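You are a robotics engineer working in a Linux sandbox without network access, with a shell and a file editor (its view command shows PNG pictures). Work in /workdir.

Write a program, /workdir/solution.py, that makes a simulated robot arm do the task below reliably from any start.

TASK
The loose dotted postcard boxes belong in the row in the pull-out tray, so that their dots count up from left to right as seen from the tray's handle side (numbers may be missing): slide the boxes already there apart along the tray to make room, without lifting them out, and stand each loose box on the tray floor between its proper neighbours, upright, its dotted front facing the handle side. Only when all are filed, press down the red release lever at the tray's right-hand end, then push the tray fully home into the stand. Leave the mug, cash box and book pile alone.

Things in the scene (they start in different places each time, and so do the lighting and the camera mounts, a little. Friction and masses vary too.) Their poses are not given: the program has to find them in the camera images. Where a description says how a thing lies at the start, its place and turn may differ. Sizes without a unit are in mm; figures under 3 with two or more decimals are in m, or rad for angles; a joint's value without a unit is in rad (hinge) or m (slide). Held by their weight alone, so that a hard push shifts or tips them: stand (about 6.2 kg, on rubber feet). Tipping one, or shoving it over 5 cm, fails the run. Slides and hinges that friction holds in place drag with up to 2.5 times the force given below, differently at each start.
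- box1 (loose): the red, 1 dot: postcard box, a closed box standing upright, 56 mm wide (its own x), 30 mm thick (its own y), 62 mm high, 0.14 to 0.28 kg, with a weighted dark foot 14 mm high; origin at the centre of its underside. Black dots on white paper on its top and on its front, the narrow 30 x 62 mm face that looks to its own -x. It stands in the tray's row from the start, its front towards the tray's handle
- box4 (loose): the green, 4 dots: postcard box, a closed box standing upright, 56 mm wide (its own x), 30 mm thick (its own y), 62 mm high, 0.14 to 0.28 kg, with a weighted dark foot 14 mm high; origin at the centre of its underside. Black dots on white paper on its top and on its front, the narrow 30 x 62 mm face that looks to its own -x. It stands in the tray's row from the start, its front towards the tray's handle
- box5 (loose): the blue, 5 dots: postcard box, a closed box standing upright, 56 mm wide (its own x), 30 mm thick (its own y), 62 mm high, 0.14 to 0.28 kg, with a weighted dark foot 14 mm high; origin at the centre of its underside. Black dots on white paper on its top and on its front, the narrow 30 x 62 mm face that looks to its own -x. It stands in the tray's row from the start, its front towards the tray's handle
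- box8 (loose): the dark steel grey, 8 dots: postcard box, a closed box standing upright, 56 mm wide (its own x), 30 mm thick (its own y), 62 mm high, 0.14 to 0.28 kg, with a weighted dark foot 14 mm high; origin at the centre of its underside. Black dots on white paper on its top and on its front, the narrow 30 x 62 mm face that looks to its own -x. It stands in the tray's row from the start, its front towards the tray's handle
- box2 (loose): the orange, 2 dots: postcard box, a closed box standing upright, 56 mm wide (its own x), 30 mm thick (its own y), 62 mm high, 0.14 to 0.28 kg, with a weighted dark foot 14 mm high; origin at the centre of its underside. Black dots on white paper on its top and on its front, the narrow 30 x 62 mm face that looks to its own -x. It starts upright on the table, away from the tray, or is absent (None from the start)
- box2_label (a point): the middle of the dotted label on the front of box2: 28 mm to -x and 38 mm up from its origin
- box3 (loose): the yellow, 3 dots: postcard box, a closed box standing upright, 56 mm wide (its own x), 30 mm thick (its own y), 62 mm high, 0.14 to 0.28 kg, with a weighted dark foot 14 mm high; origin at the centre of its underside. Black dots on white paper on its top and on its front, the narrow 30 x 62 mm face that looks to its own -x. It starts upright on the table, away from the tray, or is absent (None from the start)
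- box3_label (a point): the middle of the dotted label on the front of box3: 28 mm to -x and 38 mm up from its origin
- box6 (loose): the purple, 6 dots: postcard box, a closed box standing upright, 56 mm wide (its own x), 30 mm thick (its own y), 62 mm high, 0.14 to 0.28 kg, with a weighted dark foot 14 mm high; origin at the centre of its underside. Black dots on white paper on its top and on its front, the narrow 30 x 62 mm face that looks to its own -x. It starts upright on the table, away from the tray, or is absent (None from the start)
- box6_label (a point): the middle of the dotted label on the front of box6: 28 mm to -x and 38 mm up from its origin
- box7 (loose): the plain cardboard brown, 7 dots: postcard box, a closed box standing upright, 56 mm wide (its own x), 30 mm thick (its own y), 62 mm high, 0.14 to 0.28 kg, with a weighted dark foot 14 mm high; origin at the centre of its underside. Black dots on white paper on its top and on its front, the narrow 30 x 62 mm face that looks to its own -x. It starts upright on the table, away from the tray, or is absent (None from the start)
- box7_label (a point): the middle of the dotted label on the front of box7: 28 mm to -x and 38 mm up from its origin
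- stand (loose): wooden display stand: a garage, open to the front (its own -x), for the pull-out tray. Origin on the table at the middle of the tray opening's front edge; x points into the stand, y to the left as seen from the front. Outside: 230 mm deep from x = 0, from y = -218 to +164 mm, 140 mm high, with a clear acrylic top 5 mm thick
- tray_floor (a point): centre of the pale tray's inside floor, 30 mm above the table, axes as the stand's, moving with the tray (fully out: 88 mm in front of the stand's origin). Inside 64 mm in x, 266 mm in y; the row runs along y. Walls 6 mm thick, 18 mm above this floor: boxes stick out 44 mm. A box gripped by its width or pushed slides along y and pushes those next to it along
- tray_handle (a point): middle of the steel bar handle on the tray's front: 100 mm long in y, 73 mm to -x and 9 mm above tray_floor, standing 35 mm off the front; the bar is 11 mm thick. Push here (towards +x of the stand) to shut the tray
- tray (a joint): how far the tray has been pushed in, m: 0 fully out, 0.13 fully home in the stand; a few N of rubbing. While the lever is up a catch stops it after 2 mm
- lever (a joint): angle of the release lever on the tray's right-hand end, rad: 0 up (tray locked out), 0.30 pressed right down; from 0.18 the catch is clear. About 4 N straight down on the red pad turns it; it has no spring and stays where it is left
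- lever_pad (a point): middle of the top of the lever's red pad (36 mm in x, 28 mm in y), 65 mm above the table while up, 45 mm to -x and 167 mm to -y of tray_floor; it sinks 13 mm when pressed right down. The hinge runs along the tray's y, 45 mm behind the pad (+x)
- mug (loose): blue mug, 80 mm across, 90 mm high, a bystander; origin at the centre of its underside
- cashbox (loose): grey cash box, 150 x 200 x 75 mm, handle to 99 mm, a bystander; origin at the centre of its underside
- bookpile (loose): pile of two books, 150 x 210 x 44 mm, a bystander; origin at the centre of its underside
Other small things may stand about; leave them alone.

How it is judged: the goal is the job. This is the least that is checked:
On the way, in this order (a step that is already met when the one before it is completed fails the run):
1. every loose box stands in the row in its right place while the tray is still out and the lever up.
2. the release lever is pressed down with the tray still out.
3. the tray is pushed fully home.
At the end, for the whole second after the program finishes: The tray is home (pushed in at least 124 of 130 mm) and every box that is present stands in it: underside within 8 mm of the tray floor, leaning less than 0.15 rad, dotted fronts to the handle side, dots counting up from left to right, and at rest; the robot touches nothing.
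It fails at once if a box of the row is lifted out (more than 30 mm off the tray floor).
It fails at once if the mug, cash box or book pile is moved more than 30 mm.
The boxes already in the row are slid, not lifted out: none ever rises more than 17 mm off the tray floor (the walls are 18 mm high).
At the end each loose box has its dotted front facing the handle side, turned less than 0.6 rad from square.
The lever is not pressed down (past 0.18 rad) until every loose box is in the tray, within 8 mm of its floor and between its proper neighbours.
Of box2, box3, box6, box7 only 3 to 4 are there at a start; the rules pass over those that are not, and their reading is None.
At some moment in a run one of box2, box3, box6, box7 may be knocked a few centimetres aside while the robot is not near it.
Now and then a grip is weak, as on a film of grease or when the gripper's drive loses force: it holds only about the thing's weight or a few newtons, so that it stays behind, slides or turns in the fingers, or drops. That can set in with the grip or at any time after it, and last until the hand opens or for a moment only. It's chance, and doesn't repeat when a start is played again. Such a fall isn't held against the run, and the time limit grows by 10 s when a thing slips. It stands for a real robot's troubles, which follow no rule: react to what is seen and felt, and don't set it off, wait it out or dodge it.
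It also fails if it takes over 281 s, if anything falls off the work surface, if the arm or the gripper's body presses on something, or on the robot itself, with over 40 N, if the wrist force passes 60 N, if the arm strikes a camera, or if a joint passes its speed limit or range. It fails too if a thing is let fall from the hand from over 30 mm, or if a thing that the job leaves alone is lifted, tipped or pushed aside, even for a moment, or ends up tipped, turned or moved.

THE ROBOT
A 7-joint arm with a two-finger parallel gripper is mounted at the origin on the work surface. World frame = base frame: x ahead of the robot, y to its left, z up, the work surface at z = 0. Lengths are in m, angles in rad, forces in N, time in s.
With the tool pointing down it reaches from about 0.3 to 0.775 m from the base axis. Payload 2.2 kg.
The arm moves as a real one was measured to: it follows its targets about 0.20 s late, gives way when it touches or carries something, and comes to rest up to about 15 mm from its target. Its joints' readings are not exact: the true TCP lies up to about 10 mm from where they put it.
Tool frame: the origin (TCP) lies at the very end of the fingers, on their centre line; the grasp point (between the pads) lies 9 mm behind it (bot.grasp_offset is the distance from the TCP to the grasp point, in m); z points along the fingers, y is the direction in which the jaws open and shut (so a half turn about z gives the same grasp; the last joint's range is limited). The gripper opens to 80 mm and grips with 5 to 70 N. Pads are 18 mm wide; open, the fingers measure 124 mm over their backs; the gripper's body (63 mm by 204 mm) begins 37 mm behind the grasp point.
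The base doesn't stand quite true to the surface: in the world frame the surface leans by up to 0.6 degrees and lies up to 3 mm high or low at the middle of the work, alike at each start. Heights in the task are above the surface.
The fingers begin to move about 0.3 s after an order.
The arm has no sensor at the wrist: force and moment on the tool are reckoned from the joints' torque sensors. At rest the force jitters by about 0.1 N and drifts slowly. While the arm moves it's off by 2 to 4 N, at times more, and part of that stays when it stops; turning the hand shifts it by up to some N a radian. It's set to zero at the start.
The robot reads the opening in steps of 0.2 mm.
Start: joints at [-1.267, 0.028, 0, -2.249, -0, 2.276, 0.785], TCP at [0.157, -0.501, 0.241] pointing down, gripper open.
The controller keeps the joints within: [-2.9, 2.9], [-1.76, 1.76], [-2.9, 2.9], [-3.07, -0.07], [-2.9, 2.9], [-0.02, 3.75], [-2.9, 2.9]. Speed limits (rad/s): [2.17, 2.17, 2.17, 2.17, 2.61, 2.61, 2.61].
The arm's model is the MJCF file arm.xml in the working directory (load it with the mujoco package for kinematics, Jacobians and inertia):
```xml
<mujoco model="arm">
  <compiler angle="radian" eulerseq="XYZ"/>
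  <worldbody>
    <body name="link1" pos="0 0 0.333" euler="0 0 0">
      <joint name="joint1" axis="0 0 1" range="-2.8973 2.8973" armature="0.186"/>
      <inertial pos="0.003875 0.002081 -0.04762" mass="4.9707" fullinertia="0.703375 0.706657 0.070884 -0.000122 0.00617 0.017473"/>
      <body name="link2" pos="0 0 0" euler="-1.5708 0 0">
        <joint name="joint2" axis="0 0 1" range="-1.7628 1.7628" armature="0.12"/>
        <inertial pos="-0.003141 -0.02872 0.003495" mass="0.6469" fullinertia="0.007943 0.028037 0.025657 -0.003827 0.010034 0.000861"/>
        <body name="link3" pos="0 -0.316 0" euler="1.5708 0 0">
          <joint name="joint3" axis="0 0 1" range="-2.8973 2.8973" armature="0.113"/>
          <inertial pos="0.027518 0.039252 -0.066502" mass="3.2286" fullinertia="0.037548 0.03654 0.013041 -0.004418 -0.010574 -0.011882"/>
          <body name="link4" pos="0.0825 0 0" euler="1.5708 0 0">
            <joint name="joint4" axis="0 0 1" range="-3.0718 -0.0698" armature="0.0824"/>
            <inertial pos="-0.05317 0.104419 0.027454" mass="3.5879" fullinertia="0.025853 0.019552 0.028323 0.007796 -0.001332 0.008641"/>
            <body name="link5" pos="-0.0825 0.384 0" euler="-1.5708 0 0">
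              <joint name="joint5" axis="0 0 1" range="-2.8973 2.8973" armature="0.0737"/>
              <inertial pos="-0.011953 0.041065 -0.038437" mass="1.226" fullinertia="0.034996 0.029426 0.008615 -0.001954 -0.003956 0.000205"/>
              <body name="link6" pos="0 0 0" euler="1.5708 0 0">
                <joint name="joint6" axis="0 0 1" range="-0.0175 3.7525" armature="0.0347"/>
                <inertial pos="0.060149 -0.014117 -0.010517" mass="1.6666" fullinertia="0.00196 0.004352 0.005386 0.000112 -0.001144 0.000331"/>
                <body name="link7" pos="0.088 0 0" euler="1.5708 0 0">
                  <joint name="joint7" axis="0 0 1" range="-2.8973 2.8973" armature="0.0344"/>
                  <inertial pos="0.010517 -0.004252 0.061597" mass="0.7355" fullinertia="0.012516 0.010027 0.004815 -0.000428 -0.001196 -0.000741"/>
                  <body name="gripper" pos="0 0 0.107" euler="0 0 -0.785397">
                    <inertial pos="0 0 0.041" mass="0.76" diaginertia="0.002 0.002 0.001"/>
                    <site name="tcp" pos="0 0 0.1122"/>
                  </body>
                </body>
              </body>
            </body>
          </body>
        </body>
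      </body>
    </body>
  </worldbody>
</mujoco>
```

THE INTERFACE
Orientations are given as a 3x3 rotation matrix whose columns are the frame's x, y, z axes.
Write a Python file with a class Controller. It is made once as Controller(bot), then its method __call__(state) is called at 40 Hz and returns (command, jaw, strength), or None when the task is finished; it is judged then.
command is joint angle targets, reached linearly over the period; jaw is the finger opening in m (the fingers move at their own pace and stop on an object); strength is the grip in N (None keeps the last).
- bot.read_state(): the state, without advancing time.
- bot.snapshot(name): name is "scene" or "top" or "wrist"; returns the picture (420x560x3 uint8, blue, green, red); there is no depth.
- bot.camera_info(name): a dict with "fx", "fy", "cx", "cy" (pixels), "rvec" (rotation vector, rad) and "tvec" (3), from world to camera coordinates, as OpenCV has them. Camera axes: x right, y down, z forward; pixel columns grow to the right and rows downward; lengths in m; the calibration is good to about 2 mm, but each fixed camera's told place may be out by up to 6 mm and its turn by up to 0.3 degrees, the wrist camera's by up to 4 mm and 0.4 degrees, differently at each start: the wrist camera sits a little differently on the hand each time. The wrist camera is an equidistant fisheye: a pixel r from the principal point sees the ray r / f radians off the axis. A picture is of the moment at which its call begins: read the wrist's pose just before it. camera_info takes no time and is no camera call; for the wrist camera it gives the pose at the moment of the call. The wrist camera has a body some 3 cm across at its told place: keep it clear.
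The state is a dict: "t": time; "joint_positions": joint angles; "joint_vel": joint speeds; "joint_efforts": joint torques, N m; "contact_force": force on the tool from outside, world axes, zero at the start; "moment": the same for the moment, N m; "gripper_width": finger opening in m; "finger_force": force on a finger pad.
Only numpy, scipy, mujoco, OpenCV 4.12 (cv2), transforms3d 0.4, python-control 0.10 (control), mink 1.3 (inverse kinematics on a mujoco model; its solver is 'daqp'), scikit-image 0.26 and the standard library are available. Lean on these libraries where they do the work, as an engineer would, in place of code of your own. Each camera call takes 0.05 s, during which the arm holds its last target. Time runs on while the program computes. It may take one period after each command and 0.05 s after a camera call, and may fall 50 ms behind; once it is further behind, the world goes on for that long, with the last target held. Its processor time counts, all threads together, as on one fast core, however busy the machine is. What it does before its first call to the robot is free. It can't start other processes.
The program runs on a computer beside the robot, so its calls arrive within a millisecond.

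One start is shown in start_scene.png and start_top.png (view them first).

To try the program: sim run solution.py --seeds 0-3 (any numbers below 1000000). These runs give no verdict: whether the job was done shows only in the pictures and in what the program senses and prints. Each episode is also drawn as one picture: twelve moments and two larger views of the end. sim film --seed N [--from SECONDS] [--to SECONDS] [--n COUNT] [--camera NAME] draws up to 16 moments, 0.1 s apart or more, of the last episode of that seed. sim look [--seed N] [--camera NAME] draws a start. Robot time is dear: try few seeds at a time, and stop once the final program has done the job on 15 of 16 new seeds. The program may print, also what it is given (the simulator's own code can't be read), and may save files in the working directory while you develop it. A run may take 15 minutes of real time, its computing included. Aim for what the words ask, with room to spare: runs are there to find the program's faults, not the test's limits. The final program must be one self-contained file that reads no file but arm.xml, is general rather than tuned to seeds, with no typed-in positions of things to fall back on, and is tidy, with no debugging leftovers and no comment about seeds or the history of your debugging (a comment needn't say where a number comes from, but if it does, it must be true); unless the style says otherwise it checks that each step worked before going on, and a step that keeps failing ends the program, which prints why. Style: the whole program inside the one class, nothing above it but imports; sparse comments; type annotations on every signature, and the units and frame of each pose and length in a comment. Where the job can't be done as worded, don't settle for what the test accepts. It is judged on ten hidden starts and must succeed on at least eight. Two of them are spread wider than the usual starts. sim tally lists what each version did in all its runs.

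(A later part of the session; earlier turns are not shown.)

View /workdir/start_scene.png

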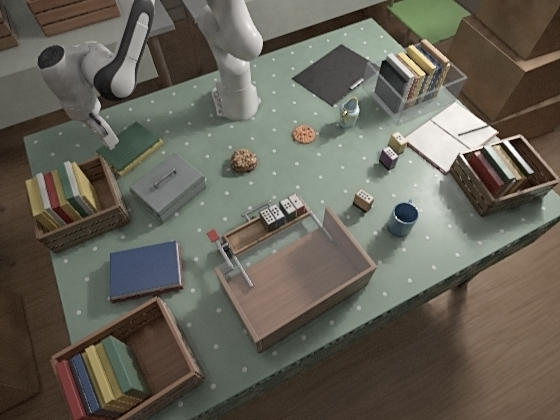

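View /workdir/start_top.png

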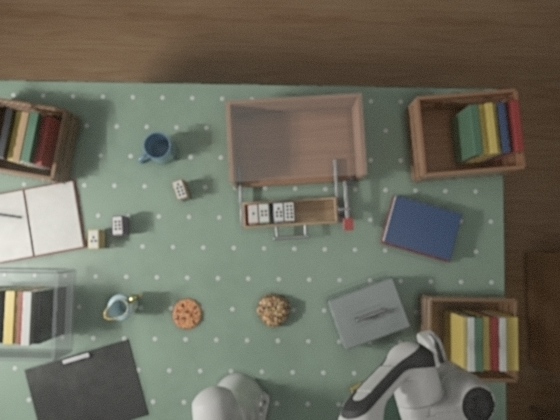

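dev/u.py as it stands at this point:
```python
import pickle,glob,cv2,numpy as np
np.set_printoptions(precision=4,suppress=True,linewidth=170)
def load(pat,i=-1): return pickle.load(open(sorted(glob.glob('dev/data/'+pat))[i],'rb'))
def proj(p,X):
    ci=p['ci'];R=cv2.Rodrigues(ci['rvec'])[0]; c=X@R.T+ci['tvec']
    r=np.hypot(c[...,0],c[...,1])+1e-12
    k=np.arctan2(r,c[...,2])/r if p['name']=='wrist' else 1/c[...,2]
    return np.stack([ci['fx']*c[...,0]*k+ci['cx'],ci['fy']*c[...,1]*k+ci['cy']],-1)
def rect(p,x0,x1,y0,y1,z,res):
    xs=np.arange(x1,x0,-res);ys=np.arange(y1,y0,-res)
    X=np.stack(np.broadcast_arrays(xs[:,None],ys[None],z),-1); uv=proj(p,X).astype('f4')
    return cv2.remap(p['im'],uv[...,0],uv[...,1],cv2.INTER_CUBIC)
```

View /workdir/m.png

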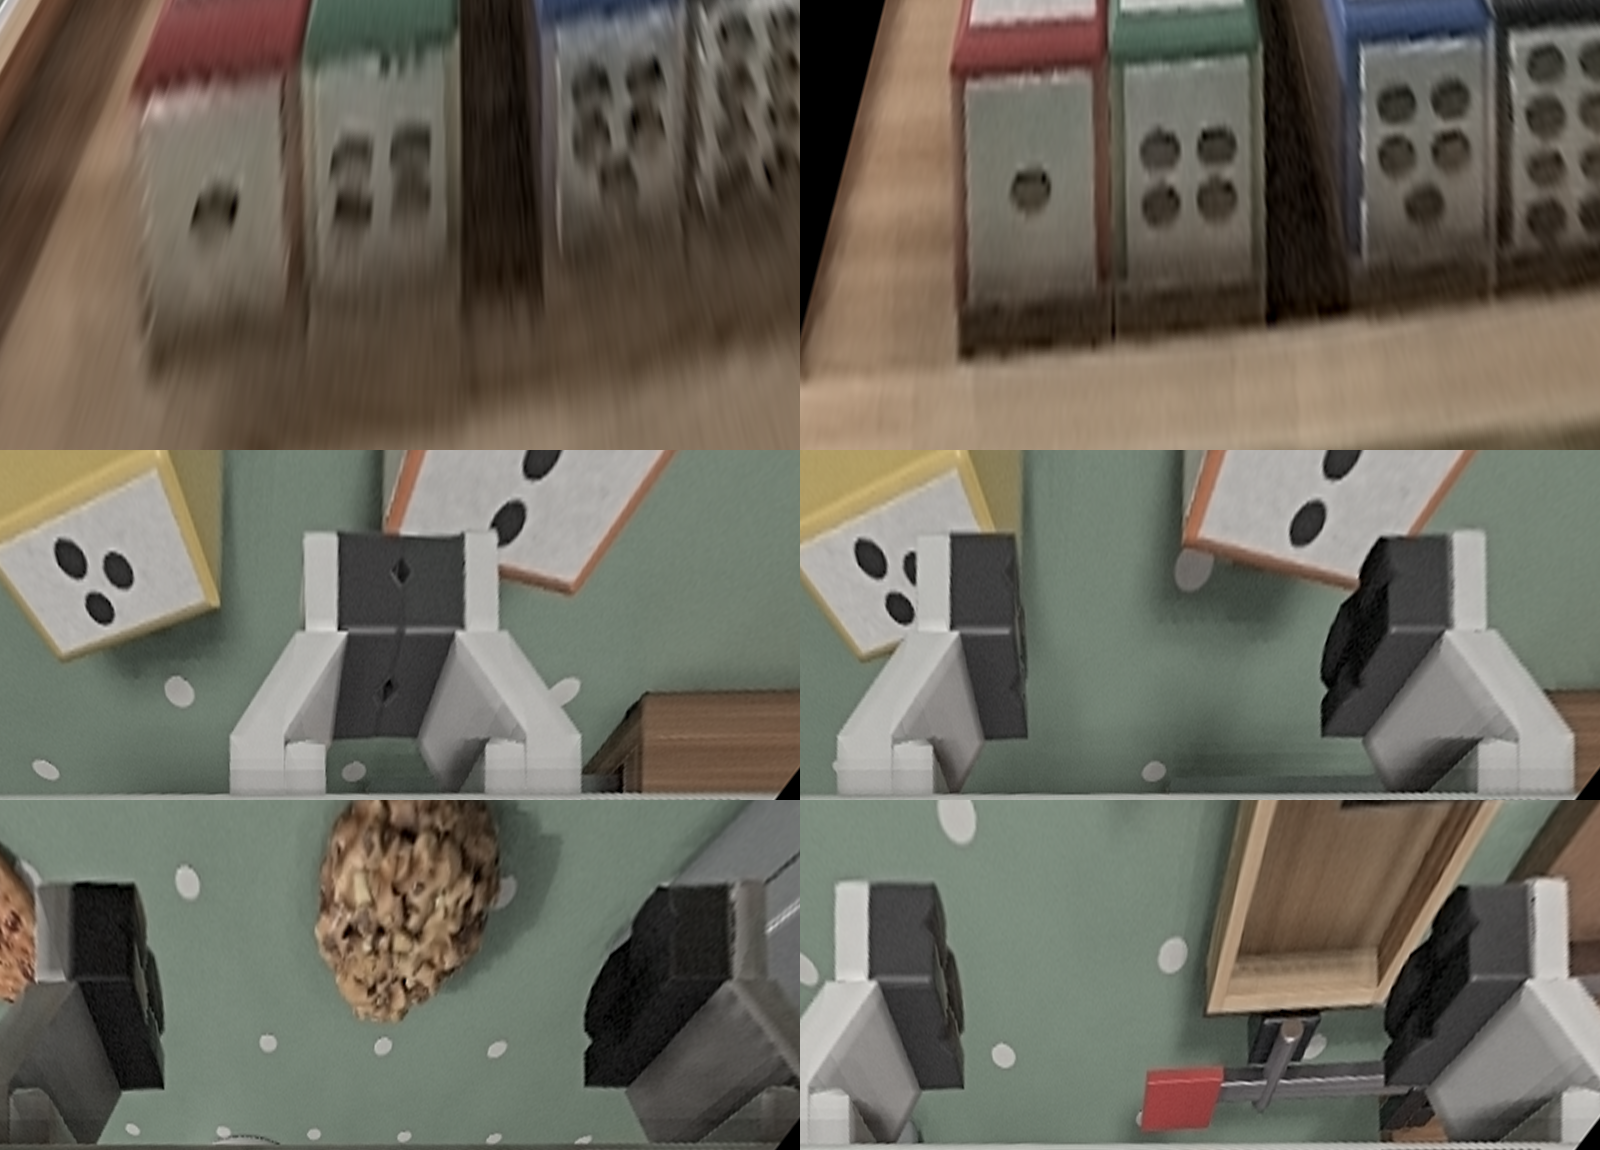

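```bash
cd /workdir; cat > solution.py <<'E'
import itertools
from collections import deque
from collections.abc import Callable, Generator, Sequence
from typing import Any, NamedTuple

import cv2
import mink
import mujoco
import numpy as np
from scipy.interpolate import BPoly
from scipy.ndimage import map_coordinates
from scipy.optimize import least_squares
from scipy.spatial.transform import Rotation


class Controller:
    """Files the loose boxes in the tray's row, presses the lever and shuts the tray.

    Units are m, rad, N and s. Poses are 4x4 matrices in the world frame unless a comment names
    another frame. The tray frame is tray_floor with the tray out; box and tool frames are the task's.
    """

    class Failure(Exception):
        """A step that cannot be completed."""

    class View(NamedTuple):
        image: np.ndarray  # wrist picture, BGR
        hand: np.ndarray  # tool pose when it was taken, world frame

    DT = 0.025  # s

    # Lengths in m, box frame.
    BOX = np.array([0.056, 0.030, 0.062])
    LABEL = np.array([0.0515, 0.025])
    DOT_PITCH = np.array([0.0108, 0.0112])
    DOT_RADIUS = 0.0039
    ROW = (1, 4, 5, 8)
    LOOSE = (2, 3, 6, 7)

    # Lengths in m, tray frame.
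    INSIDE = np.array([0.032, 0.133])  # half sizes
    WALL, RIM, TABLE = 0.006, 0.018, -0.030
    PAD = np.array([-0.045, -0.167, 0.035])
    HANDLE = np.array([-0.073, 0.0, 0.009])
    STAND = np.array([[0.088, -0.218, -0.030], [0.318, 0.164, 0.110]])  # opposite corners
    STROKE = 0.130
    LANE = -0.14  # x of the carrying route, in front of the handle

    DEPTH = 0.014  # m, fingertips below the top of a gripped box
    TRAVEL = 0.17  # m, TCP height between tasks, world frame
    LEAN = 0.2  # rad; upright, the gripper's body would meet the stand's top

    # The arm's servo as fitted to logged motion: joint and flange stiffness, damping, friction (SI).
    JOINT_K = np.array([40.0, 30.0, 50.0, 25.0, 35.0, 25.0, 10.0])
    JOINT_D = np.array([4.5, 7.0, 6.0, 6.0, 3.5, 2.3, 1.2])
    FLANGE_K = np.repeat([400.0, 15.0], 3)
    FLANGE_D = np.repeat([37.0, 2.0], 3)
    FRICTION = np.array([0.7, 1.0, 0.58, 1.6, 0.6, 0.6, 0.37])
    LAG = 4  # periods

    def __init__(self, bot: Any) -> None:
        self.bot = bot
        self.model = mujoco.MjModel.from_xml_path("arm.xml")
        self.data = mujoco.MjData(self.model)
        self.state = bot.read_state()
        joints = np.array(self.state["joint_positions"])
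        self.ik = mink.Configuration(self.model, joints)
        self.reach_task = mink.FrameTask("tcp", "site", position_cost=1.0, orientation_cost=0.3)
        self.elbow_task = mink.PostureTask(self.model, cost=[0, 0, 0.01, 0, 0, 0, 0], gain=0.05)
        self.elbow_task.set_target(joints)
        self.limits = [mink.ConfigurationLimit(self.model, min_distance_from_limits=0.08)]
        self.hand = self.kinematics(joints)  # measured tool pose
        self.goal = self.hand.copy()  # wanted tool pose
        self.planned = deque([joints] * (self.LAG + 1), maxlen=self.LAG + 1)
        self.trim = np.zeros(7)  # N m
        self.force = np.zeros(3)  # N, smoothed, world axes
        self.jaw, self.strength, self.load = 0.08, 40.0, 0.0  # m, N, N

        info = bot.camera_info("wrist")
        self.focal = np.array([info["fx"], info["fy"]])
        self.centre = np.array([info["cx"], info["cy"]])
        world_in_camera = self.pose(info["tvec"], info["rvec"])
        self.mount = np.linalg.inv(world_in_camera @ self.hand)  # camera pose, tool frame
        self.patterns = {n: self.pattern(n) for n in range(1, 9)}
        self.hull = self.gripper_hull()

        self.tray = np.eye(4)
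        self.boxes: dict[int, np.ndarray] = {}  # last seen poses
        self.held = np.eye(4)  # pose of the gripped box, tool frame
        self.facing: set[int] = set()  # boxes whose front has been told from their back
        self.job = self.run()

    def __call__(self, state: dict[str, Any]) -> tuple[np.ndarray, float, float] | None:
        self.state = state
        self.hand = self.kinematics(state["joint_positions"])
        self.force += 0.3 * (state["contact_force"] - self.force)
        try:
            next(self.job)
        except StopIteration:
            self.say("done")
            return None
        except self.Failure as reason:
            self.say(f"giving up: {reason}")
            return None
        return self.servo(), self.jaw, self.strength

    def say(self, text: str) -> None:
        print(f"{self.state['t']:6.1f} s  {text}")

    # ---- Geometry

    @staticmethod
    def pose(position: Sequence[float] = (0, 0, 0), turn: Sequence[float] = (0, 0, 0)) -> np.ndarray:
        """Pose from a position (m) and a rotation vector (rad), both in the parent frame."""
        result = np.eye(4)
        result[:3, :3] = cv2.Rodrigues(np.array(turn, float))[0]
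        result[:3, 3] = position
        return result

    @staticmethod
    def apply(pose: np.ndarray, points: np.ndarray) -> np.ndarray:
        return points @ pose[:3, :3].T + pose[:3, 3]

    @staticmethod
    def yaw(pose: np.ndarray) -> float:
        return float(np.arctan2(pose[1, 0], pose[0, 0]))

    @staticmethod
    def angle(pose: np.ndarray) -> float:
        return float(Rotation.from_matrix(pose[:3, :3]).magnitude())

    def down(self, position: Sequence[float], yaw: float, lean: float = 0.0) -> np.ndarray:
        """Tool pose in a level frame: pointing down, x axis at yaw, leaning back towards the frame's -x."""
        return self.pose(position, (0, -lean, 0)) @ self.pose(turn=(0, 0, yaw)) @ self.pose(turn=(np.pi, 0, 0))

    def raised(self, pose: np.ndarray, height: float) -> np.ndarray:
        return self.pose((0, 0, height)) @ pose

    def at_height(self, pose: np.ndarray, z: float) -> np.ndarray:
        return self.raised(pose, z - pose[2, 3])

    def in_tray(self, pose: np.ndarray) -> np.ndarray:
        return np.linalg.inv(self.tray) @ pose

    def wrist_turn(self, hand: np.ndarray) -> float:
        """Roughly the last joint's angle (rad) at a downward tool pose."""
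        heading = np.arctan2(hand[0, 1], -hand[1, 1])
        turn = np.arctan2(hand[1, 3], hand[0, 3]) + np.pi / 4 - heading
        return float((turn + np.pi) % (2 * np.pi) - np.pi)

    def gripper_hull(self) -> np.ndarray:
        """Points on the gripper's body and camera, m, tool frame."""
        grid = np.stack(np.meshgrid(np.linspace(-0.032, 0.032, 9), np.linspace(-0.104, 0.104, 27),
                                    np.linspace(-0.110, -0.046, 9)), -1).reshape(-1, 3)
        skin = (np.abs(grid[:, 0]) > 0.031) | (np.abs(grid[:, 1]) > 0.103) | (grid[:, 2] > -0.047)
        camera = self.mount[:3, 3] + np.array(list(itertools.product((-0.016, 0.016), repeat=3)))
        return np.vstack([grid[skin], camera])

    def clearance(self, hand: np.ndarray, opening: float, skip: int) -> float:
        """Least distance (m) from the gripper at a tool pose to the stand, tray, table and all boxes but one."""
        tips = np.array(list(itertools.product((-0.009, 0, 0.009), (opening / 2, opening / 2 + 0.015), (0, -0.016))))
        points = self.apply(hand, np.vstack([self.hull, tips, tips * (1, -1, 1)]))
        outer = self.INSIDE + self.WALL
        blocks = [(self.tray, *self.STAND),
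                  (self.tray, np.array([self.HANDLE[0] - 0.006, -0.055, self.TABLE]), np.array([0, 0.055, 0.015])),
                  (self.tray, np.r_[-outer, self.TABLE], np.r_[outer, self.RIM])]
        blocks += [(box, self.BOX * (-0.5, -0.5, 0), self.BOX * (0.5, 0.5, 1))
                   for n, box in self.boxes.items() if n != skip]
        least = points[:, 2].min()
        for frame, low, high in blocks:
            local = self.apply(np.linalg.inv(frame), points)
            outside = np.maximum(low - local, local - high)
            distance = np.linalg.norm(np.maximum(outside, 0), axis=1) + np.minimum(outside.max(axis=1), 0)
            least = min(least, distance.min())
        return float(least)

    # ---- Motion

    def kinematics(self, joints: np.ndarray) -> np.ndarray:
        self.data.qpos[:] = joints
        mujoco.mj_fwdPosition(self.model, self.data)
        hand = np.eye(4)
        hand[:3, :3], hand[:3, 3] = self.data.site("tcp").xmat.reshape(3, 3), self.data.site("tcp").xpos
        return hand

    def servo(self) -> np.ndarray:
        """Joint targets, offset so that the soft arm overcomes its friction and follows the goal pose."""
        self.reach_task.set_target(mink.SE3.from_matrix(self.goal))
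        for _ in range(2):
            step = mink.solve_ik(self.ik, [self.reach_task, self.elbow_task], self.DT, "daqp", 1e-6, limits=self.limits)
            self.ik.integrate_inplace(step, self.DT)
        before = self.planned[-1]
        wanted = before + np.clip(self.ik.q - before, -1.6 * self.DT, 1.6 * self.DT)
        speed = (wanted - before) / self.DT
        acceleration = np.clip((speed - (before - self.planned[-2]) / self.DT) / self.DT, -4, 4)
        self.planned.append(wanted)
        error = self.planned[0] - self.state["joint_positions"]

        jac, inertial = np.zeros((6, 7)), np.zeros(7)
        mujoco.mj_jacBody(self.model, self.data, jac[:3], jac[3:], self.model.body("gripper").id)
        mujoco.mj_mulM(self.model, self.data, inertial, acceleration)
        stiffness = np.diag(self.JOINT_K) + jac.T * self.FLANGE_K @ jac
        damping = np.diag(self.JOINT_D) + jac.T * self.FLANGE_D @ jac
        drift = stiffness @ (error - np.clip(error, -0.0004, 0.0004))
        self.trim = np.clip(self.trim + 2.5 * self.DT * drift, -1.3 * self.FRICTION, 1.3 * self.FRICTION)
        torque = (inertial + damping @ speed + jac[2] * self.load + self.trim
                  + 0.85 * self.FRICTION * np.tanh(speed / 0.01 + error / 0.003))
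        command = wanted + 0.5 * np.clip(error, -0.03, 0.03) + np.linalg.solve(stiffness, torque)
        return np.clip(command, self.model.jnt_range[:, 0] + 0.03, self.model.jnt_range[:, 1] - 0.03)

    def wait(self, seconds: float) -> Generator:
        for _ in range(round(seconds / self.DT)):
            yield

    def settle(self, tolerance: float = 0.001, seconds: float = 1.0) -> Generator:
        """Waits until the TCP rests within tolerance (m) of the goal, or time is up."""
        yield from self.wait(0.15)
        for _ in range(round(seconds / self.DT)):
            off = np.linalg.norm(self.goal[:3, 3] - self.hand[:3, 3])
            if off < tolerance and np.abs(self.state["joint_vel"]).max() < 0.02:
                return
            yield

    def relax(self) -> None:
        """Stops pressing: the goal becomes the present position."""
        self.goal = self.pose(self.hand[:3, 3] - self.goal[:3, 3]) @ self.goal
        self.trim[:] = 0

    def move(self, target: np.ndarray, speed: float = 0.25, via: Sequence[np.ndarray] = (), limit: float = 20.0,
             stop: Callable[[], bool] | None = None) -> Generator[None, None, bool]:
        """Glides to a tool pose at a mean speed (m/s), bending towards the via points (m, world frame).

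        Returns False if cut short by stop() or by a change of force over limit (N).
        """
        start, rest = self.goal, self.force.copy()
        path = BPoly(np.array([start[:3, 3], *via, target[:3, 3]])[:, None], [0, 1])
        length = np.linalg.norm(np.diff(path(np.linspace(0, 1, 20)), axis=0), axis=1).sum()
        # The turn about the vertical goes the way that keeps the last joint within its range.
        spin = (self.wrist_turn(start) - self.wrist_turn(target)
                + np.arctan2(target[1, 3], target[0, 3]) - np.arctan2(start[1, 3], start[0, 3]))
        tip = Rotation.from_matrix((self.pose(turn=(0, 0, -spin)) @ target)[:3, :3] @ start[:3, :3].T).as_rotvec()
        seconds = max(0.3 + length / speed, 0.3 + abs(spin) / 0.95, 0.3 + np.linalg.norm(tip) / 0.6)
        steps = int(seconds / self.DT)
        for i in range(1, steps + 1):
            share = (1 - np.cos(np.pi * i / steps)) / 2
            self.goal = self.pose(turn=(0, 0, share * spin)) @ self.pose(turn=share * tip) @ start
            self.goal[:3, 3] = path(share)
            yield
            if np.linalg.norm(self.force - rest) > limit or (stop and stop()):
                self.relax()
                return False
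        return True

    def travel(self, target: np.ndarray) -> Generator:
        """Goes to a tool pose above the things on the table, rising first if need be."""
        if self.goal[2, 3] < self.TRAVEL - 0.03:
            yield from self.move(self.at_height(self.goal, self.TRAVEL - 0.03), limit=35)
        if not (yield from self.move(target, 0.3)):
            raise self.Failure("the arm ran into something")

    def push(self, direction: np.ndarray, distance: float, speed: float, limit: float,
             stop: Callable[[], bool] | None = None) -> Generator[None, None, float]:
        """Drives along a world direction until the TCP has gone distance (m) or meets limit (N).

        Returns the distance gone.
        """
        start, origin, rest = self.goal, self.hand[:3, 3].copy(), self.force.copy()
        lead = gone = pace = 0.0
        while gone < distance - 0.0005 and (rest - self.force) @ direction < limit and lead - gone < 0.035:
            pace = min(speed, pace + 0.15 * self.DT, 0.006 + 2.5 * (distance - gone))
            lead += pace * self.DT
            self.goal = self.pose(direction * lead) @ start
            yield
            gone = float((self.hand[:3, 3] - origin) @ direction)
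            if stop and stop():
                break
        self.relax()
        return gone

    def set_jaw(self, opening: float) -> Generator:
        """Orders an opening (m) and waits until the fingers have stopped."""
        self.jaw = opening
        widths = deque(maxlen=4)
        yield from self.wait(0.45)
        for _ in range(60):
            widths.append(self.state["gripper_width"])
            if len(widths) == 4 and np.ptp(widths) < 0.0005:
                return
            yield

    # ---- Vision

    def snap(self) -> View:
        hand = self.kinematics(self.bot.read_state()["joint_positions"])
        view = self.View(self.bot.snapshot("wrist"), hand)
        self.state = self.bot.read_state()
        self.hand = self.kinematics(self.state["joint_positions"])
        return view

    def project(self, points: np.ndarray) -> np.ndarray:
        """Fisheye pixels of points (m, camera frame)."""
        radial = np.hypot(points[..., 0], points[..., 1])[..., None] + 1e-12
        return self.centre + self.focal * points[..., :2] * np.arctan2(radial, points[..., 2:]) / radial

    def rays(self, pixels: np.ndarray) -> np.ndarray:
        """Sight lines through pixels, camera frame, scaled to z = 1."""
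        flat = (pixels - self.centre) / self.focal
        off_axis = np.linalg.norm(flat, axis=-1, keepdims=True) + 1e-12
        return np.concatenate([flat * np.tan(off_axis) / off_axis, np.ones_like(off_axis)], -1)

    @staticmethod
    def sample(channel: np.ndarray, pixels: np.ndarray) -> np.ndarray:
        return map_coordinates(channel, [pixels[..., 1], pixels[..., 0]], order=1, cval=np.nan)

    @staticmethod
    def whiteness(image: np.ndarray) -> np.ndarray:
        return cv2.GaussianBlur(np.minimum(image[..., 0], image[..., 2]).astype(np.float32), (0, 0), 0.6)

    @staticmethod
    def redness(image: np.ndarray) -> np.ndarray:
        _, green, red = cv2.split(cv2.GaussianBlur(image.astype(np.float32), (0, 0), 0.8))
        return (red - green) / (red + green + 20)

    @staticmethod
    def edge(start: Sequence[float], end: Sequence[float], outward: Sequence[float], count: int) -> np.ndarray:
        """Rows of point (m), tangent and direction from bright to dark along a straight edge."""
        along = np.subtract(end, start) / np.linalg.norm(np.subtract(end, start))
        return np.hstack([np.linspace(start, end, count), np.tile(np.r_[along, outward], (count, 1))])

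    def outline(self, centre: Sequence[float], half: Sequence[float], counts: tuple[int, int]) -> np.ndarray:
        """Edges of a bright level rectangle; centre and half sizes in m."""
        x, y = np.array([half[0], 0, 0]), np.array([0, half[1], 0])
        return np.vstack([self.edge(centre + side - 0.85 * along, centre + side + 0.85 * along,
                                    side / np.linalg.norm(side), count)
                          for side, along, count in ((x, y, counts[1]), (-x, y, counts[1]),
                                                     (y, x, counts[0]), (-y, x, counts[0]))])

    def fit(self, channel: np.ndarray, pose: np.ndarray, edges: np.ndarray, free: Sequence[int],
            reaches: Sequence[float], contrast: float) -> tuple[np.ndarray, float]:
        """Shifts a pose (camera frame) along or about its free axes until its edges lie on the picture's.

        Reaches are in pixels. Also returns the share of the edge points in view that agree.
        """
        points, scale = edges[:, :3], np.repeat([0.001, 0.02], 3)[list(free)]

        def shifted(step: np.ndarray) -> np.ndarray:
            twist = np.zeros(6)
            twist[list(free)] = step * scale
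            return pose @ self.pose(twist[:3], twist[3:])

        def misfit(step: np.ndarray) -> np.ndarray:
            return np.sum((self.project(self.apply(shifted(step), points[good])) - found[good]) * normal[good], 1)

        agree = 0.0
        for reach in reaches:
            pixels = self.project(self.apply(pose, points))
            along, out = (self.project(self.apply(pose, points + 1e-4 * edges[:, k:k + 3])) - pixels for k in (3, 6))
            normal = along[:, ::-1] * (1, -1) / np.linalg.norm(along, axis=1, keepdims=True)
            normal *= np.sign(np.sum(normal * out, 1, keepdims=True))
            offsets = np.arange(-reach - 1, reach + 1.01, 0.5)
            profile = self.sample(channel, pixels[:, None] + offsets[:, None] * normal[:, None])
            in_view = np.isfinite(profile).all(axis=1)
            fall = np.nan_to_num(profile[:, :-2] - profile[:, 2:])
            best = fall[:, 1:-1].argmax(axis=1) + 1
            left, peak, right = (fall[np.arange(len(fall)), best + k] for k in (-1, 0, 1))
            fine = np.clip(0.5 * (right - left) / np.maximum(2 * peak - left - right, 1e-9), -1, 1)
            found = pixels + (offsets[best + 1] + 0.5 * fine)[:, None] * normal
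            good = in_view & (peak > contrast)
            if good.sum() < 8:
                return pose, 0.0
            result = least_squares(misfit, np.zeros(len(free)), loss="cauchy", f_scale=0.15 * reach + 0.2,
                                   ftol=1e-3, max_nfev=10)
            pose, agree = shifted(result.x), np.sum(np.abs(result.fun) < 1.0) / in_view.sum()
        return pose, float(agree)

    def calibrate(self, views: Sequence[View]) -> None:
        """Corrects the camera's place on the hand from where it sees the open finger pads."""
        shade = -np.mean([np.log(self.whiteness(view.image) + 10) for view in views], axis=0)
        edges = []
        for side in (-1, 1):
            # Pad edges in m, tool frame: the tip, the far upper edge and the seam with the finger.
            y = side * (self.state["gripper_width"] / 2 + np.array([0.001, 0.003, 0.005, 0.008, 0.0093]))
            edges += [self.edge((0.0087, y[1], 0), (0.0087, y[3], 0), (0, 0, 1), 6),
                      self.edge((-0.0087, y[0], -0.017), (-0.0087, y[2], -0.017), (-1, 0, 0), 6),
                      self.edge((0.0087, y[4], -0.003), (0.0087, y[4], -0.014), (0, side, 0), 12)]
        edges = np.vstack(edges)
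        told = np.linalg.inv(self.mount)
        shifts = np.array(list(itertools.product(np.linspace(-0.005, 0.005, 15), repeat=3)))
        inner, outer = (self.sample(shade, self.project(self.apply(told, edges[:, :3] + k * edges[:, 6:] + shifts[:, None])))
                        for k in (-0.0008, 0.0008))
        shift = shifts[np.clip(np.nan_to_num(inner - outer), -0.4, 0.4).sum(axis=1).argmax()]
        seen, agree = self.fit(shade, told @ self.pose(shift), edges, (0, 1, 2), (3, 2), 0.04)
        if agree > 0.6:
            self.mount = np.linalg.inv(seen)
        else:
            self.say("finger pads not made out; using the camera's told place")

    def dots(self, number: int) -> np.ndarray:
        """Dot centres, m from the middle of the top label: pairs, then any odd one towards the back."""
        rows = (number + 1) // 2
        return self.DOT_PITCH * [(k // 2 - (rows - 1) / 2, 0 if k == number - 1 and number % 2 else k % 2 - 0.5)
                                 for k in range(number)]

    def label_grid(self) -> np.ndarray:
        """Points over a label, m from its middle."""
        return np.stack(np.meshgrid(np.linspace(-0.023, 0.023, 47), np.linspace(-0.0105, 0.0105, 22)), -1).reshape(-1, 2)

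    def pattern(self, number: int) -> np.ndarray:
        distance = np.linalg.norm(self.label_grid()[:, None] - self.dots(number), axis=2).min(axis=1)
        return np.tanh((distance - self.DOT_RADIUS) / 0.001)

    def likeness(self, values: np.ndarray, number: int) -> float:
        usable = np.isfinite(values).all() and values.std() > 2
        return float(np.corrcoef(values, self.patterns[number])[0, 1]) if usable else 0.0

    def fit_label(self, white: np.ndarray, number: int, box: np.ndarray,
                  reaches: Sequence[float]) -> tuple[np.ndarray, float]:
        """Refines a box pose (camera frame) on the border and dots of its top label."""
        turn = np.arange(8) * np.pi / 4
        spokes = np.c_[np.cos(turn), np.sin(turn), 0 * turn]
        edges = [self.outline(np.zeros(3), self.LABEL / 2, (14, 10))]
        edges += [np.hstack([np.r_[dot, 0] + self.DOT_RADIUS * spokes, np.roll(spokes, 2, 0), -spokes])
                  for dot in self.dots(number)]
        label, agree = self.fit(white, self.raised_along(box, self.BOX[2]), np.vstack(edges), range(6), reaches, 3.0)
        return self.raised_along(label, -self.BOX[2]), agree

    def raised_along(self, pose: np.ndarray, height: float) -> np.ndarray:
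        return pose @ self.pose((0, 0, height))

    def quadrilaterals(self, white: np.ndarray) -> Generator[np.ndarray, None, None]:
        """Corners (camera frame, z = 1) of bright four-sided patches with holes in them."""
        for level in np.geomspace(40, 235, 20):
            contours, tree = cv2.findContours((white > level).astype(np.uint8), cv2.RETR_CCOMP, cv2.CHAIN_APPROX_SIMPLE)
            for i in np.flatnonzero(tree[0, :, 2] >= 0) if contours else ():
                if not 250 < cv2.contourArea(contours[i]) < 25000:
                    continue
                flat = self.rays(contours[i][:, 0].astype(float))[:, :2].astype(np.float32)
                hull = cv2.convexHull(flat)
                if len(hull) < 4 or cv2.contourArea(flat) < 0.75 * cv2.contourArea(hull):
                    continue
                corners = cv2.approxPolyN(hull * 1000, 4).reshape(-1, 2) / 1000
                if len(corners) == 4 and cv2.contourArea(hull) > 0.88 * cv2.contourArea(corners):
                    yield corners[::-1] if cv2.contourArea(corners, True) > 0 else corners

    def detect(self, view: View) -> dict[int, np.ndarray]:
        """World poses of the boxes whose top label is in full view, by number."""
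        white, camera = self.whiteness(view.image), view.hand @ self.mount
        square = (self.LABEL / 2 * [(1, 1), (-1, 1), (-1, -1), (1, -1)]).astype(np.float32)
        model = np.c_[square, np.zeros(4)]
        grid = np.c_[self.label_grid(), np.ones(len(self.label_grid()))]
        found, quality, taken = {}, {}, []
        for corners in self.quadrilaterals(white):
            if any(cv2.pointPolygonTest(corners, spot, False) > 0 for spot in taken):
                continue
            readings = []
            for turn in range(4):
                rays = grid @ cv2.getPerspectiveTransform(square, np.roll(corners, turn, 0)).T
                values = self.sample(white, self.project(rays / rays[:, 2:]))
                readings += [(self.likeness(values, n), n, turn) for n in self.patterns]
            score, number, turn = max(readings)
            if score < 0.7:
                continue
            _, turns, places, _ = cv2.solvePnPGeneric(model, np.roll(corners, turn, 0).astype(float), np.eye(3), None,
                                                      flags=cv2.SOLVEPNP_IPPE)
            for rvec, tvec in zip(turns, places):
                box = self.raised_along(self.pose(tvec.ravel(), rvec.ravel()), -self.BOX[2])
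                if not np.isfinite(box).all():
                    continue
                box, agree = self.fit_label(white, number, box, (3, 1.5))
                merit = agree + 0.3 * (camera @ box)[2, 2]
                if agree > 0.8 and merit > quality.get(number, 0):
                    found[number], quality[number] = camera @ box, merit
                    taken.append(corners.mean(axis=0).tolist())
        return {n: self.orient(n, box, white, camera) for n, box in found.items()}

    def orient(self, number: int, box: np.ndarray, white: np.ndarray, camera: np.ndarray) -> np.ndarray:
        """Settles which end is the front where the top label looks the same both ways round."""
        if number % 2 and number > 1:
            self.facing.add(number)
            return box
        options = [box, box @ self.pose(turn=(0, 0, np.pi))]
        along, across = self.label_grid().T
        keep = np.abs(along) < 0.0195
        face = np.c_[np.full(keep.sum(), -self.BOX[0] / 2), across[keep], 0.038 - 0.96 * along[keep]]  # m, box frame
        for option in options:
            seen = np.linalg.inv(camera) @ option
            if number in self.facing or seen[:3, 0] @ seen[:3, 3] < self.BOX[0] / 2 + 0.15 * np.linalg.norm(seen[:3, 3]):
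                continue
            for dy, dz in itertools.product((0, -0.002, 0.002), (0, -0.003, 0.003)):
                values = self.sample(white, self.project(self.apply(seen, face + (0, dy, dz))))
                if values.std() > 3 and np.corrcoef(values, self.patterns[number][keep])[0, 1] > 0.6:
                    self.facing.add(number)
                    return option
        forward = self.boxes[number][:3, 0] if number in self.boxes else box[:3, 3]
        return options[int(box[:3, 0] @ forward < 0)]

    def look(self) -> Generator[None, None, dict[int, np.ndarray]]:
        yield from self.settle(0.002, 0.5)
        self.view = self.snap()
        seen = self.detect(self.view)
        self.boxes.update(seen)
        yield
        return seen

    def fit_tray(self, view: View, free: Sequence[int], reaches: Sequence[float]) -> tuple[np.ndarray, float]:
        camera = view.hand @ self.mount
        edges = np.vstack([self.outline(np.array([0, 0, self.RIM]), self.INSIDE + self.WALL, (12, 40)),
                           self.outline(self.PAD, (0.018, 0.014), (6, 6))])
        tray, agree = self.fit(self.redness(view.image), np.linalg.inv(camera) @ self.tray, edges, free, reaches, 0.012)
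        return camera @ tray, agree

    def red_pads(self, view: View) -> list[np.ndarray]:
        """Centres (m, tray frame) of red patches of the lever pad's size, taken to be at its height."""
        camera = self.in_tray(view.hand @ self.mount)
        contours, _ = cv2.findContours((self.redness(view.image) > 0.27).astype(np.uint8), cv2.RETR_EXTERNAL,
                                       cv2.CHAIN_APPROX_SIMPLE)
        pads = []
        for contour in contours:
            rays = self.rays(contour[:, 0].astype(float)) @ camera[:3, :3].T
            flat = (camera[:3, 3] + rays * (self.PAD[2] - camera[2, 3]) / rays[:, 2:])[:, :2].astype(np.float32)
            if 0.0006 < cv2.contourArea(flat) < 0.0016:
                pads.append(np.array(cv2.minAreaRect(flat)[0]))
        return pads

    # ---- The job

    def survey(self) -> Generator:
        """Sweeps the camera over the arm's reach and finds the boxes and the tray."""
        views = []
        for bearing in (-0.45, 0.0, 0.45, 0.85):
            yield from self.travel(self.pose(turn=(0, 0, bearing)) @ self.down((0.50, 0, 0.30), 0, 0.3))
            yield from self.settle(0.003, 0.3)
            views.append(self.snap())
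        self.calibrate(views)
        nearest = {}
        for view in views:
            for n, box in self.detect(view).items():
                distance = np.linalg.norm(box[:3, 3] - view.hand[:3, 3])
                if box[2, 2] > 0.9 and distance < nearest.get(n, np.inf):
                    nearest[n], self.boxes[n] = distance, box
        row = [n for n in self.ROW if n in self.boxes]
        if len(row) < 2:
            raise self.Failure("the row of boxes was not found")
        left = self.boxes[row[0]][:3, 3] - self.boxes[row[-1]][:3, 3]
        self.tray = self.pose(np.mean([self.boxes[n][:3, 3] for n in row], axis=0), (0, 0, np.arctan2(-left[0], left[1])))
        pads = [pad for view in views for pad in self.red_pads(view) if abs(pad[0] - self.PAD[0]) < 0.035 and -0.3 < pad[1] < -0.06]
        if not pads:
            raise self.Failure("the lever was not found")
        self.tray = self.tray @ self.pose((0, np.median(pads, axis=0)[1] - self.PAD[1], 0))
        yield from self.inspect()
        self.say(f"loose boxes: {[n for n in self.LOOSE if n in self.boxes]}")

    def inspect(self) -> Generator:
        """Looks down on the whole tray and measures it and its boxes afresh."""
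        for shift in (0.0, 0.03, -0.03):
            yield from self.travel(self.tray @ self.down((0.02, 0.02 + shift, 0.20), np.pi / 2, self.LEAN))
            seen = yield from self.look()
            tops = [self.raised_along(seen[n], self.BOX[2])[2, 3] for n in self.ROW if n in seen]
            if len(tops) < len(self.ROW):
                continue
            self.tray = self.at_height(self.tray, np.median(tops) - self.BOX[2])
            tray, agree = self.fit_tray(self.view, (0, 1, 5), (12, 5, 2))
            if agree > 0.4:
                self.tray = tray
                return
        raise self.Failure("the tray and its row could not be made out")

    def place_in_row(self, number: int) -> float:
        """y of a box's middle, m, tray frame."""
        return float(self.in_tray(self.raised_along(self.boxes[number], self.BOX[2]))[1, 3])

    def stands_in_tray(self, number: int) -> bool:
        box = self.in_tray(self.boxes[number])
        inside = np.all(np.abs(self.raised_along(box, self.BOX[2])[:3, 3] - (0, 0, self.BOX[2])) < (0.010, 0.125, 0.005))
        return bool(inside and box[2, 2] > np.cos(0.14) and abs(self.yaw(box)) < 0.45)

    def filed(self) -> list[int]:
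        """The boxes that stand in the tray between their proper neighbours, in order."""
        row = list(self.ROW)
        for n in self.LOOSE:
            if n in self.boxes and self.stands_in_tray(n):
                if all((self.place_in_row(m) > self.place_in_row(n)) == (m < n) for m in row):
                    row.append(n)
        return sorted(row)

    def plan_grip(self, number: int) -> tuple[np.ndarray, float]:
        """The plainest tool pose and opening (m) for taking a box by its width with room around the hand."""
        top = self.raised_along(self.boxes[number], self.BOX[2])
        if top[2, 2] > np.cos(0.1):
            top = self.pose(top[:3, 3], (0, 0, self.yaw(top)))
        options = []
        for lean, skew, roll, opening in itertools.product((0, 0.14, 0.27, 0.36), (0, -0.15, 0.15, -0.3, 0.3),
                                                           (0, -0.2, 0.2), (0.078, 0.068)):
            cost = 2 * lean + 2.5 * abs(skew) + 5 * abs(roll) + 20 * (0.078 - opening)
            if opening > self.BOX[0] + 0.009 + 0.03 * (lean + abs(skew)):
                options.append((cost, lean, skew, roll, opening))
        best = None
        for _, lean, skew, roll, opening in sorted(options):
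            hand = top @ self.pose((0.004 * lean, 0, -self.DEPTH), (roll, 0, 0)) @ self.down((0, 0, 0), np.pi / 2 + skew, lean)
            if abs(self.wrist_turn(hand)) > 2.7:
                hand = hand @ self.pose(turn=(0, 0, np.pi))
            room = min(self.clearance(self.raised(hand, up), opening, number) for up in (0, 0.015))
            if best is None or room > best[0] + 0.001:
                best = room, hand, opening
            if room > 0.005:
                break
        return best[1], best[2]

    def grip(self, number: int, strength: float) -> Generator[None, None, bool]:
        """Closes the fingers on a box, after a close look at where it stands now."""
        for _ in range(3):
            hand, self.jaw = self.plan_grip(number)
            hover = self.raised(hand, 0.05 if hand[2, 3] > 0.06 else 0.065)
            if np.linalg.norm(hover[:2, 3] - self.goal[:2, 3]) > 0.03:
                yield from self.travel(self.at_height(hover, max(self.TRAVEL - 0.02, hover[2, 3])))
            yield from self.move(hover)
            before = self.boxes[number]
            if number not in (yield from self.look()):
                return False
            change = np.linalg.inv(before) @ self.boxes[number]
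            if np.linalg.norm(change[:2, 3]) < 0.015 and abs(self.yaw(change)) < 0.25:
                break
        hand, self.jaw = self.plan_grip(number)
        yield from self.move(self.raised(hand, 0.03), 0.12)
        yield from self.settle(0.002, 0.5)
        if not (yield from self.move(hand, 0.06, limit=9)):
            self.say(f"the hand met something on its way to box {number}")
            return False
        yield from self.settle()
        self.strength = strength
        yield from self.set_jaw(0.04)
        self.held = np.linalg.inv(self.hand) @ self.boxes[number]
        return not self.empty() and (yield from self.measure_held(number))

    def empty(self) -> bool:
        return self.state["gripper_width"] < self.BOX[0] - 0.005

    def measure_held(self, number: int) -> Generator[None, None, bool]:
        """Measures how the box sits in the fingers; False if it is not there."""
        self.boxes[number] = self.hand @ self.held
        seen = yield from self.look()
        if number not in seen or self.empty():
            return False
        self.held = np.linalg.inv(self.view.hand) @ seen[number]
        return bool(np.linalg.norm(self.raised_along(self.held, self.BOX[2])[:3, 3]) < 0.03)

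    def slip_watch(self, number: int) -> Callable[[], bool]:
        """A test, to be called each period, of whether the gripped box has shifted in the fingers."""
        ticks = itertools.count(1)
        first = np.linalg.inv(self.mount) @ self.held

        def slipped() -> bool:
            if self.empty():
                return True
            if next(ticks) % 5:
                return False
            box, agree = self.fit_label(self.whiteness(self.snap().image), number, first, (12, 3))
            change = np.linalg.inv(self.raised_along(first, self.BOX[2])) @ self.raised_along(box, self.BOX[2])
            return agree < 0.5 or abs(change[1, 3]) > 0.003 or abs(change[1, 2]) > 0.12

        return slipped

    def release(self) -> Generator:
        self.load = 0.0
        yield from self.set_jaw(0.078)
        yield from self.move(self.raised(self.goal, 0.04), 0.12)

    def slide(self, number: int, y: float) -> Generator:
        """Slides a box of the row, and those in its way, until it is at y (m, tray frame)."""
        self.say(f"sliding box {number} by {1000 * (y - self.place_in_row(number)):+.0f} mm")
        if (yield from self.grip(number, 30)):
            way = y - self.place_in_row(number)
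            gone = yield from self.push(np.sign(way) * self.tray[:3, 1], abs(way), 0.05, 16, self.slip_watch(number))
            if gone < abs(way) - 0.004:
                self.say(f"box {number} slipped or stuck after {1000 * gone:.0f} mm")
        yield from self.release()
        yield from self.inspect()

    def neighbours(self, number: int) -> tuple[int, int]:
        row = self.filed()
        return max(n for n in row if n < number), min(n for n in row if n > number)

    def gap(self, number: int) -> float:
        """Free length (m) between a box's proper neighbours."""
        left, right = self.neighbours(number)
        return self.place_in_row(left) - self.place_in_row(right) - self.BOX[1]

    def make_room(self, number: int) -> Generator:
        for _ in range(6):
            row, (left, right) = self.filed(), self.neighbours(number)
            coming = sum(left < n < right for n in self.boxes)
            spare = self.gap(number) - coming * self.BOX[1]
            end = self.INSIDE[1] - self.BOX[1] / 2 - 0.001
            targets = {left: end - self.BOX[1] * row.index(left), right: self.BOX[1] * row[::-1].index(right) - end}
            gains = {left: targets[left] - self.place_in_row(left), right: self.place_in_row(right) - targets[right]}
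            mover = max(gains, key=gains.get)
            if spare > 0.018 or gains[mover] < 0.004:
                break
            yield from self.slide(mover, targets[mover])
        if self.gap(number) < self.BOX[1] + 0.008:
            raise self.Failure(f"no room could be made for box {number}")

    def plan_entry(self, number: int) -> tuple[np.ndarray, float]:
        """Tool pose that has the held box on the tray floor in its gap, and the hand's clearance there (m).

        The box leans forward on its front bottom edge, just enough for the hand to clear the stand.
        """
        left, _ = self.neighbours(number)
        margin = min(0.011, (self.gap(number) - self.BOX[1]) / 2)
        floor = self.in_tray(self.raised_along(self.boxes[left], self.BOX[2]))[2, 3] - self.BOX[2]
        for lean in np.linspace(0, 0.24, 13):
            edge = (0.004 + 0.004 * lean - self.INSIDE[0], self.place_in_row(left) - self.BOX[1] - margin, floor)
            box = self.tray @ self.pose(edge, (0, -lean, 0)) @ self.pose((self.BOX[0] / 2, 0, 0))
            hand = box @ np.linalg.inv(self.held)
            room = self.clearance(hand, self.BOX[0], number)
            if room > 0.007:
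                break
        return hand, room

    def insert(self, number: int) -> Generator:
        """Carries the held box round the front of the tray and stands it in its gap."""
        hand, _ = self.plan_entry(number)
        hover = self.raised(hand, self.BOX[2] + 0.012)
        start, end = self.in_tray(self.goal)[:3, 3], self.in_tray(hover)[:3, 3]
        lane = np.array([(self.LANE, start[1], end[2]), (self.LANE - 0.04, (start[1] + end[1]) / 2, end[2]),
                         (self.LANE, end[1], end[2])])
        yield from self.move(hover, 0.2, self.apply(self.tray, lane), stop=self.empty)
        if self.empty() or not (yield from self.measure_held(number)):
            self.say(f"box {number} was lost on the way")
            return
        tray, agree = self.fit_tray(self.view, (0,), (8, 2))
        if agree > 0.25:
            self.tray = tray
        hand, _ = self.plan_entry(number)
        yield from self.move(self.raised(hand, self.BOX[2] + 0.006), 0.1)
        yield from self.settle()
        yield from self.move(self.raised(hand, -0.001), 0.06, limit=10, stop=self.empty)
        self.load = 0.0
        yield from self.settle(0.0015, 0.4)
        if self.hand[2, 3] - hand[2, 3] > 0.004:
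            self.say(f"box {number} stuck on its way down")
            return
        way = self.place_in_row(self.neighbours(number)[0]) - self.BOX[1] - 0.0015 - self.in_tray(hand @ self.held)[1, 3]
        if any(number < n < self.neighbours(number)[1] for n in self.boxes):
            yield from self.push(self.tray[:3, 1], way, 0.03, 8)

    def file(self, number: int) -> Generator:
        self.say(f"filing box {number}")
        if (yield from self.grip(number, 50)):
            self.load = 2.0
            yield from self.move(self.at_height(self.goal, self.TRAVEL - 0.015), 0.15, stop=self.empty)
            if (yield from self.measure_held(number)):
                yield from self.insert(number)
        yield from self.release()
        yield from self.inspect()

    def press_lever(self) -> Generator:
        self.say("pressing the lever")
        self.jaw = 0.0
        above = self.tray @ self.down(self.PAD + (-0.003, -0.002, 0.012), np.pi / 2)
        yield from self.travel(self.at_height(above, self.TRAVEL - 0.02))
        for force in (14, 22):
            yield from self.move(above, 0.12, limit=12)
            yield from self.settle()
            gone = yield from self.push(np.array([0, 0, -1.0]), 0.032, 0.02, force)
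            self.say(f"gone {gone}")
            if gone > 0.012 + 0.0105:
                return
        raise self.Failure("the lever would not go down")

    def shut_tray(self) -> Generator:
        self.say("shutting the tray")
        run_up = 0.015  # m between the fingers' side and the bar
        tip = self.HANDLE + (-0.0055 - 0.008 - run_up, 0, -0.010)  # m, tray frame
        excess = max(0.0, self.wrist_turn(self.tray @ self.down(tip, np.pi - 1)) * -1 + 1 - 2.6)
        behind = self.tray @ self.down(tip, np.pi - excess, self.LEAN)
        yield from self.travel(self.at_height(behind, self.TRAVEL - 0.02))
        yield from self.move(behind, 0.12, limit=12)
        yield from self.settle()
        gone = yield from self.push(self.tray[:3, 0], run_up + self.STROKE + 0.01, 0.05, 24)
        self.say(f"gone {gone}")
        yield from self.move(self.pose(-0.03 * self.tray[:3, 0]) @ self.goal, 0.1, limit=40)
        yield from self.move(self.at_height(self.goal, self.TRAVEL - 0.05))
        yield from self.look()
        self.say(f"{ {n: self.in_tray(b)[:3, 3].round(4) for n, b in self.boxes.items()} }")

    def run(self) -> Generator:
        yield from self.survey()
        tries = dict.fromkeys(self.LOOSE, 0)
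        while waiting := sorted(set(self.boxes) - set(self.filed())):
            number = waiting[0]
            tries[number] += 1
            if tries[number] > 4:
                raise self.Failure(f"box {number} could not be filed")
            yield from self.make_room(number)
            yield from self.file(number)
        yield from self.press_lever()
        yield from self.shut_tray()
E
cat > dev/vis1.py <<'E'
import sys; sys.path.insert(0,'.')
from u import *
import time
from solution import Controller as C
from scipy.spatial.transform import Rotation as Ro
log,pics=load('e1*')
W=[p for p in pics if p['name']=='wrist']
class Bot:
    def read_state(s): return W[0]['st']
    def camera_info(s,n): return W[0]['ci']
c=C(Bot())
V=[c.View(p['im'],c.kinematics(p['st']['joint_positions'])) for p in W]
m0=c.mount.copy()
for idx in ([1,2,5],[3,4,6],[0],[7]):
    c.mount=m0.copy(); t=time.time(); c.calibrate([V[i] for i in idx]); print((c.mount-m0)[:3,3]*1e3,time.time()-t)
for i,v in enumerate(V):
    t=time.process_time(); d=c.detect(v); print(i,time.process_time()-t,c.facing); c.boxes.update(d)
    for n,b in sorted(d.items()): print('   ',n,c.raised_along(b,.062)[:3,3]*1e3,Ro.from_matrix(b[:3,:3]).as_euler('xyz'))
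E
python dev/vis1.py
```

```text
[ 0.2865 -0.2393 -0.4257] 0.041945695877075195
[ 6.0589  3.292  -5.3887] 0.034885406494140625
[-0.4984  0.3494  2.9113] 0.04097294807434082
[ 6.1344  3.338  -5.3214] 0.0357210636138916
0 0.053967762000000086 set()
1 0.09340601699999995 {3}
    3 [463.5484 200.8778  66.3087] [ 0.066  -0.0257  0.2646]
2 0.09377844700000004 {3}
3 0.23671774 {8, 3, 4, 5}
    1 [591.9368  20.2697 101.0022] [0.0094 0.0372 0.0304]
    4 [592.7593 -10.0389 101.4308] [-0.0218  0.0346  0.0198]
    5 [593.9308 -56.595  102.2698] [-0.0489  0.0339  0.0098]
    8 [595.2593 -87.5217 101.6637] [-0.0522  0.0206  0.0089]
4 0.15092237699999989 {8, 3, 4, 5}
    1 [587.782    8.3605 101.5676] [0.0476 0.04   0.0379]
    3 [454.6816 197.2445  69.4258] [ 0.0421 -0.0438  0.2469]
    4 [588.5167 -22.2183 101.8994] [0.0146 0.0446 0.0274]
5 0.08068907300000006 {8, 3, 4, 5}
    2 [569.8457 219.4727  69.0593] [-0.0728  0.045  -0.2034]
    3 [464.2285 204.6629  69.8042] [-0.061  -0.0813  0.296 ]
6 0.14790143200000028 {2, 3, 4, 5, 6, 8}
    2 [564.7322 229.6337  72.1358] [-0.0303  0.0398 -0.2007]
    3 [459.8146 212.3014  67.229 ] [-0.0578 -0.0663  0.2939]
    6 [608.7054 321.1789  72.3437] [ 0.0186  0.0318 -0.3981]
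7 0.10285753999999958 {2, 3, 4, 5, 6, 8}
    2 [564.2292 228.9655  69.1128] [-0.0406  0.0185 -0.2041]
    6 [607.607  321.9026  71.1078] [ 0.0236  0.0221 -0.3983]
8 0.1076491690000001 {2, 3, 4, 5, 6, 8}
    2 [534.7482 238.1546  52.0143] [ 2.1931  1.4848 -1.1516]
    3 [457.9449 212.8231  67.4769] [-0.0342 -0.0413  0.2977]
    6 [607.6071 321.8969  71.1072] [ 0.0222  0.0223 -0.3985]
9 0.10315805400000011 {2, 3, 4, 5, 6, 8}
    2 [564.2562 228.8966  69.0267] [-0.0436  0.0161 -0.203 ]
    6 [607.5905 321.883   71.1059] [ 0.0219  0.0221 -0.3985]
```

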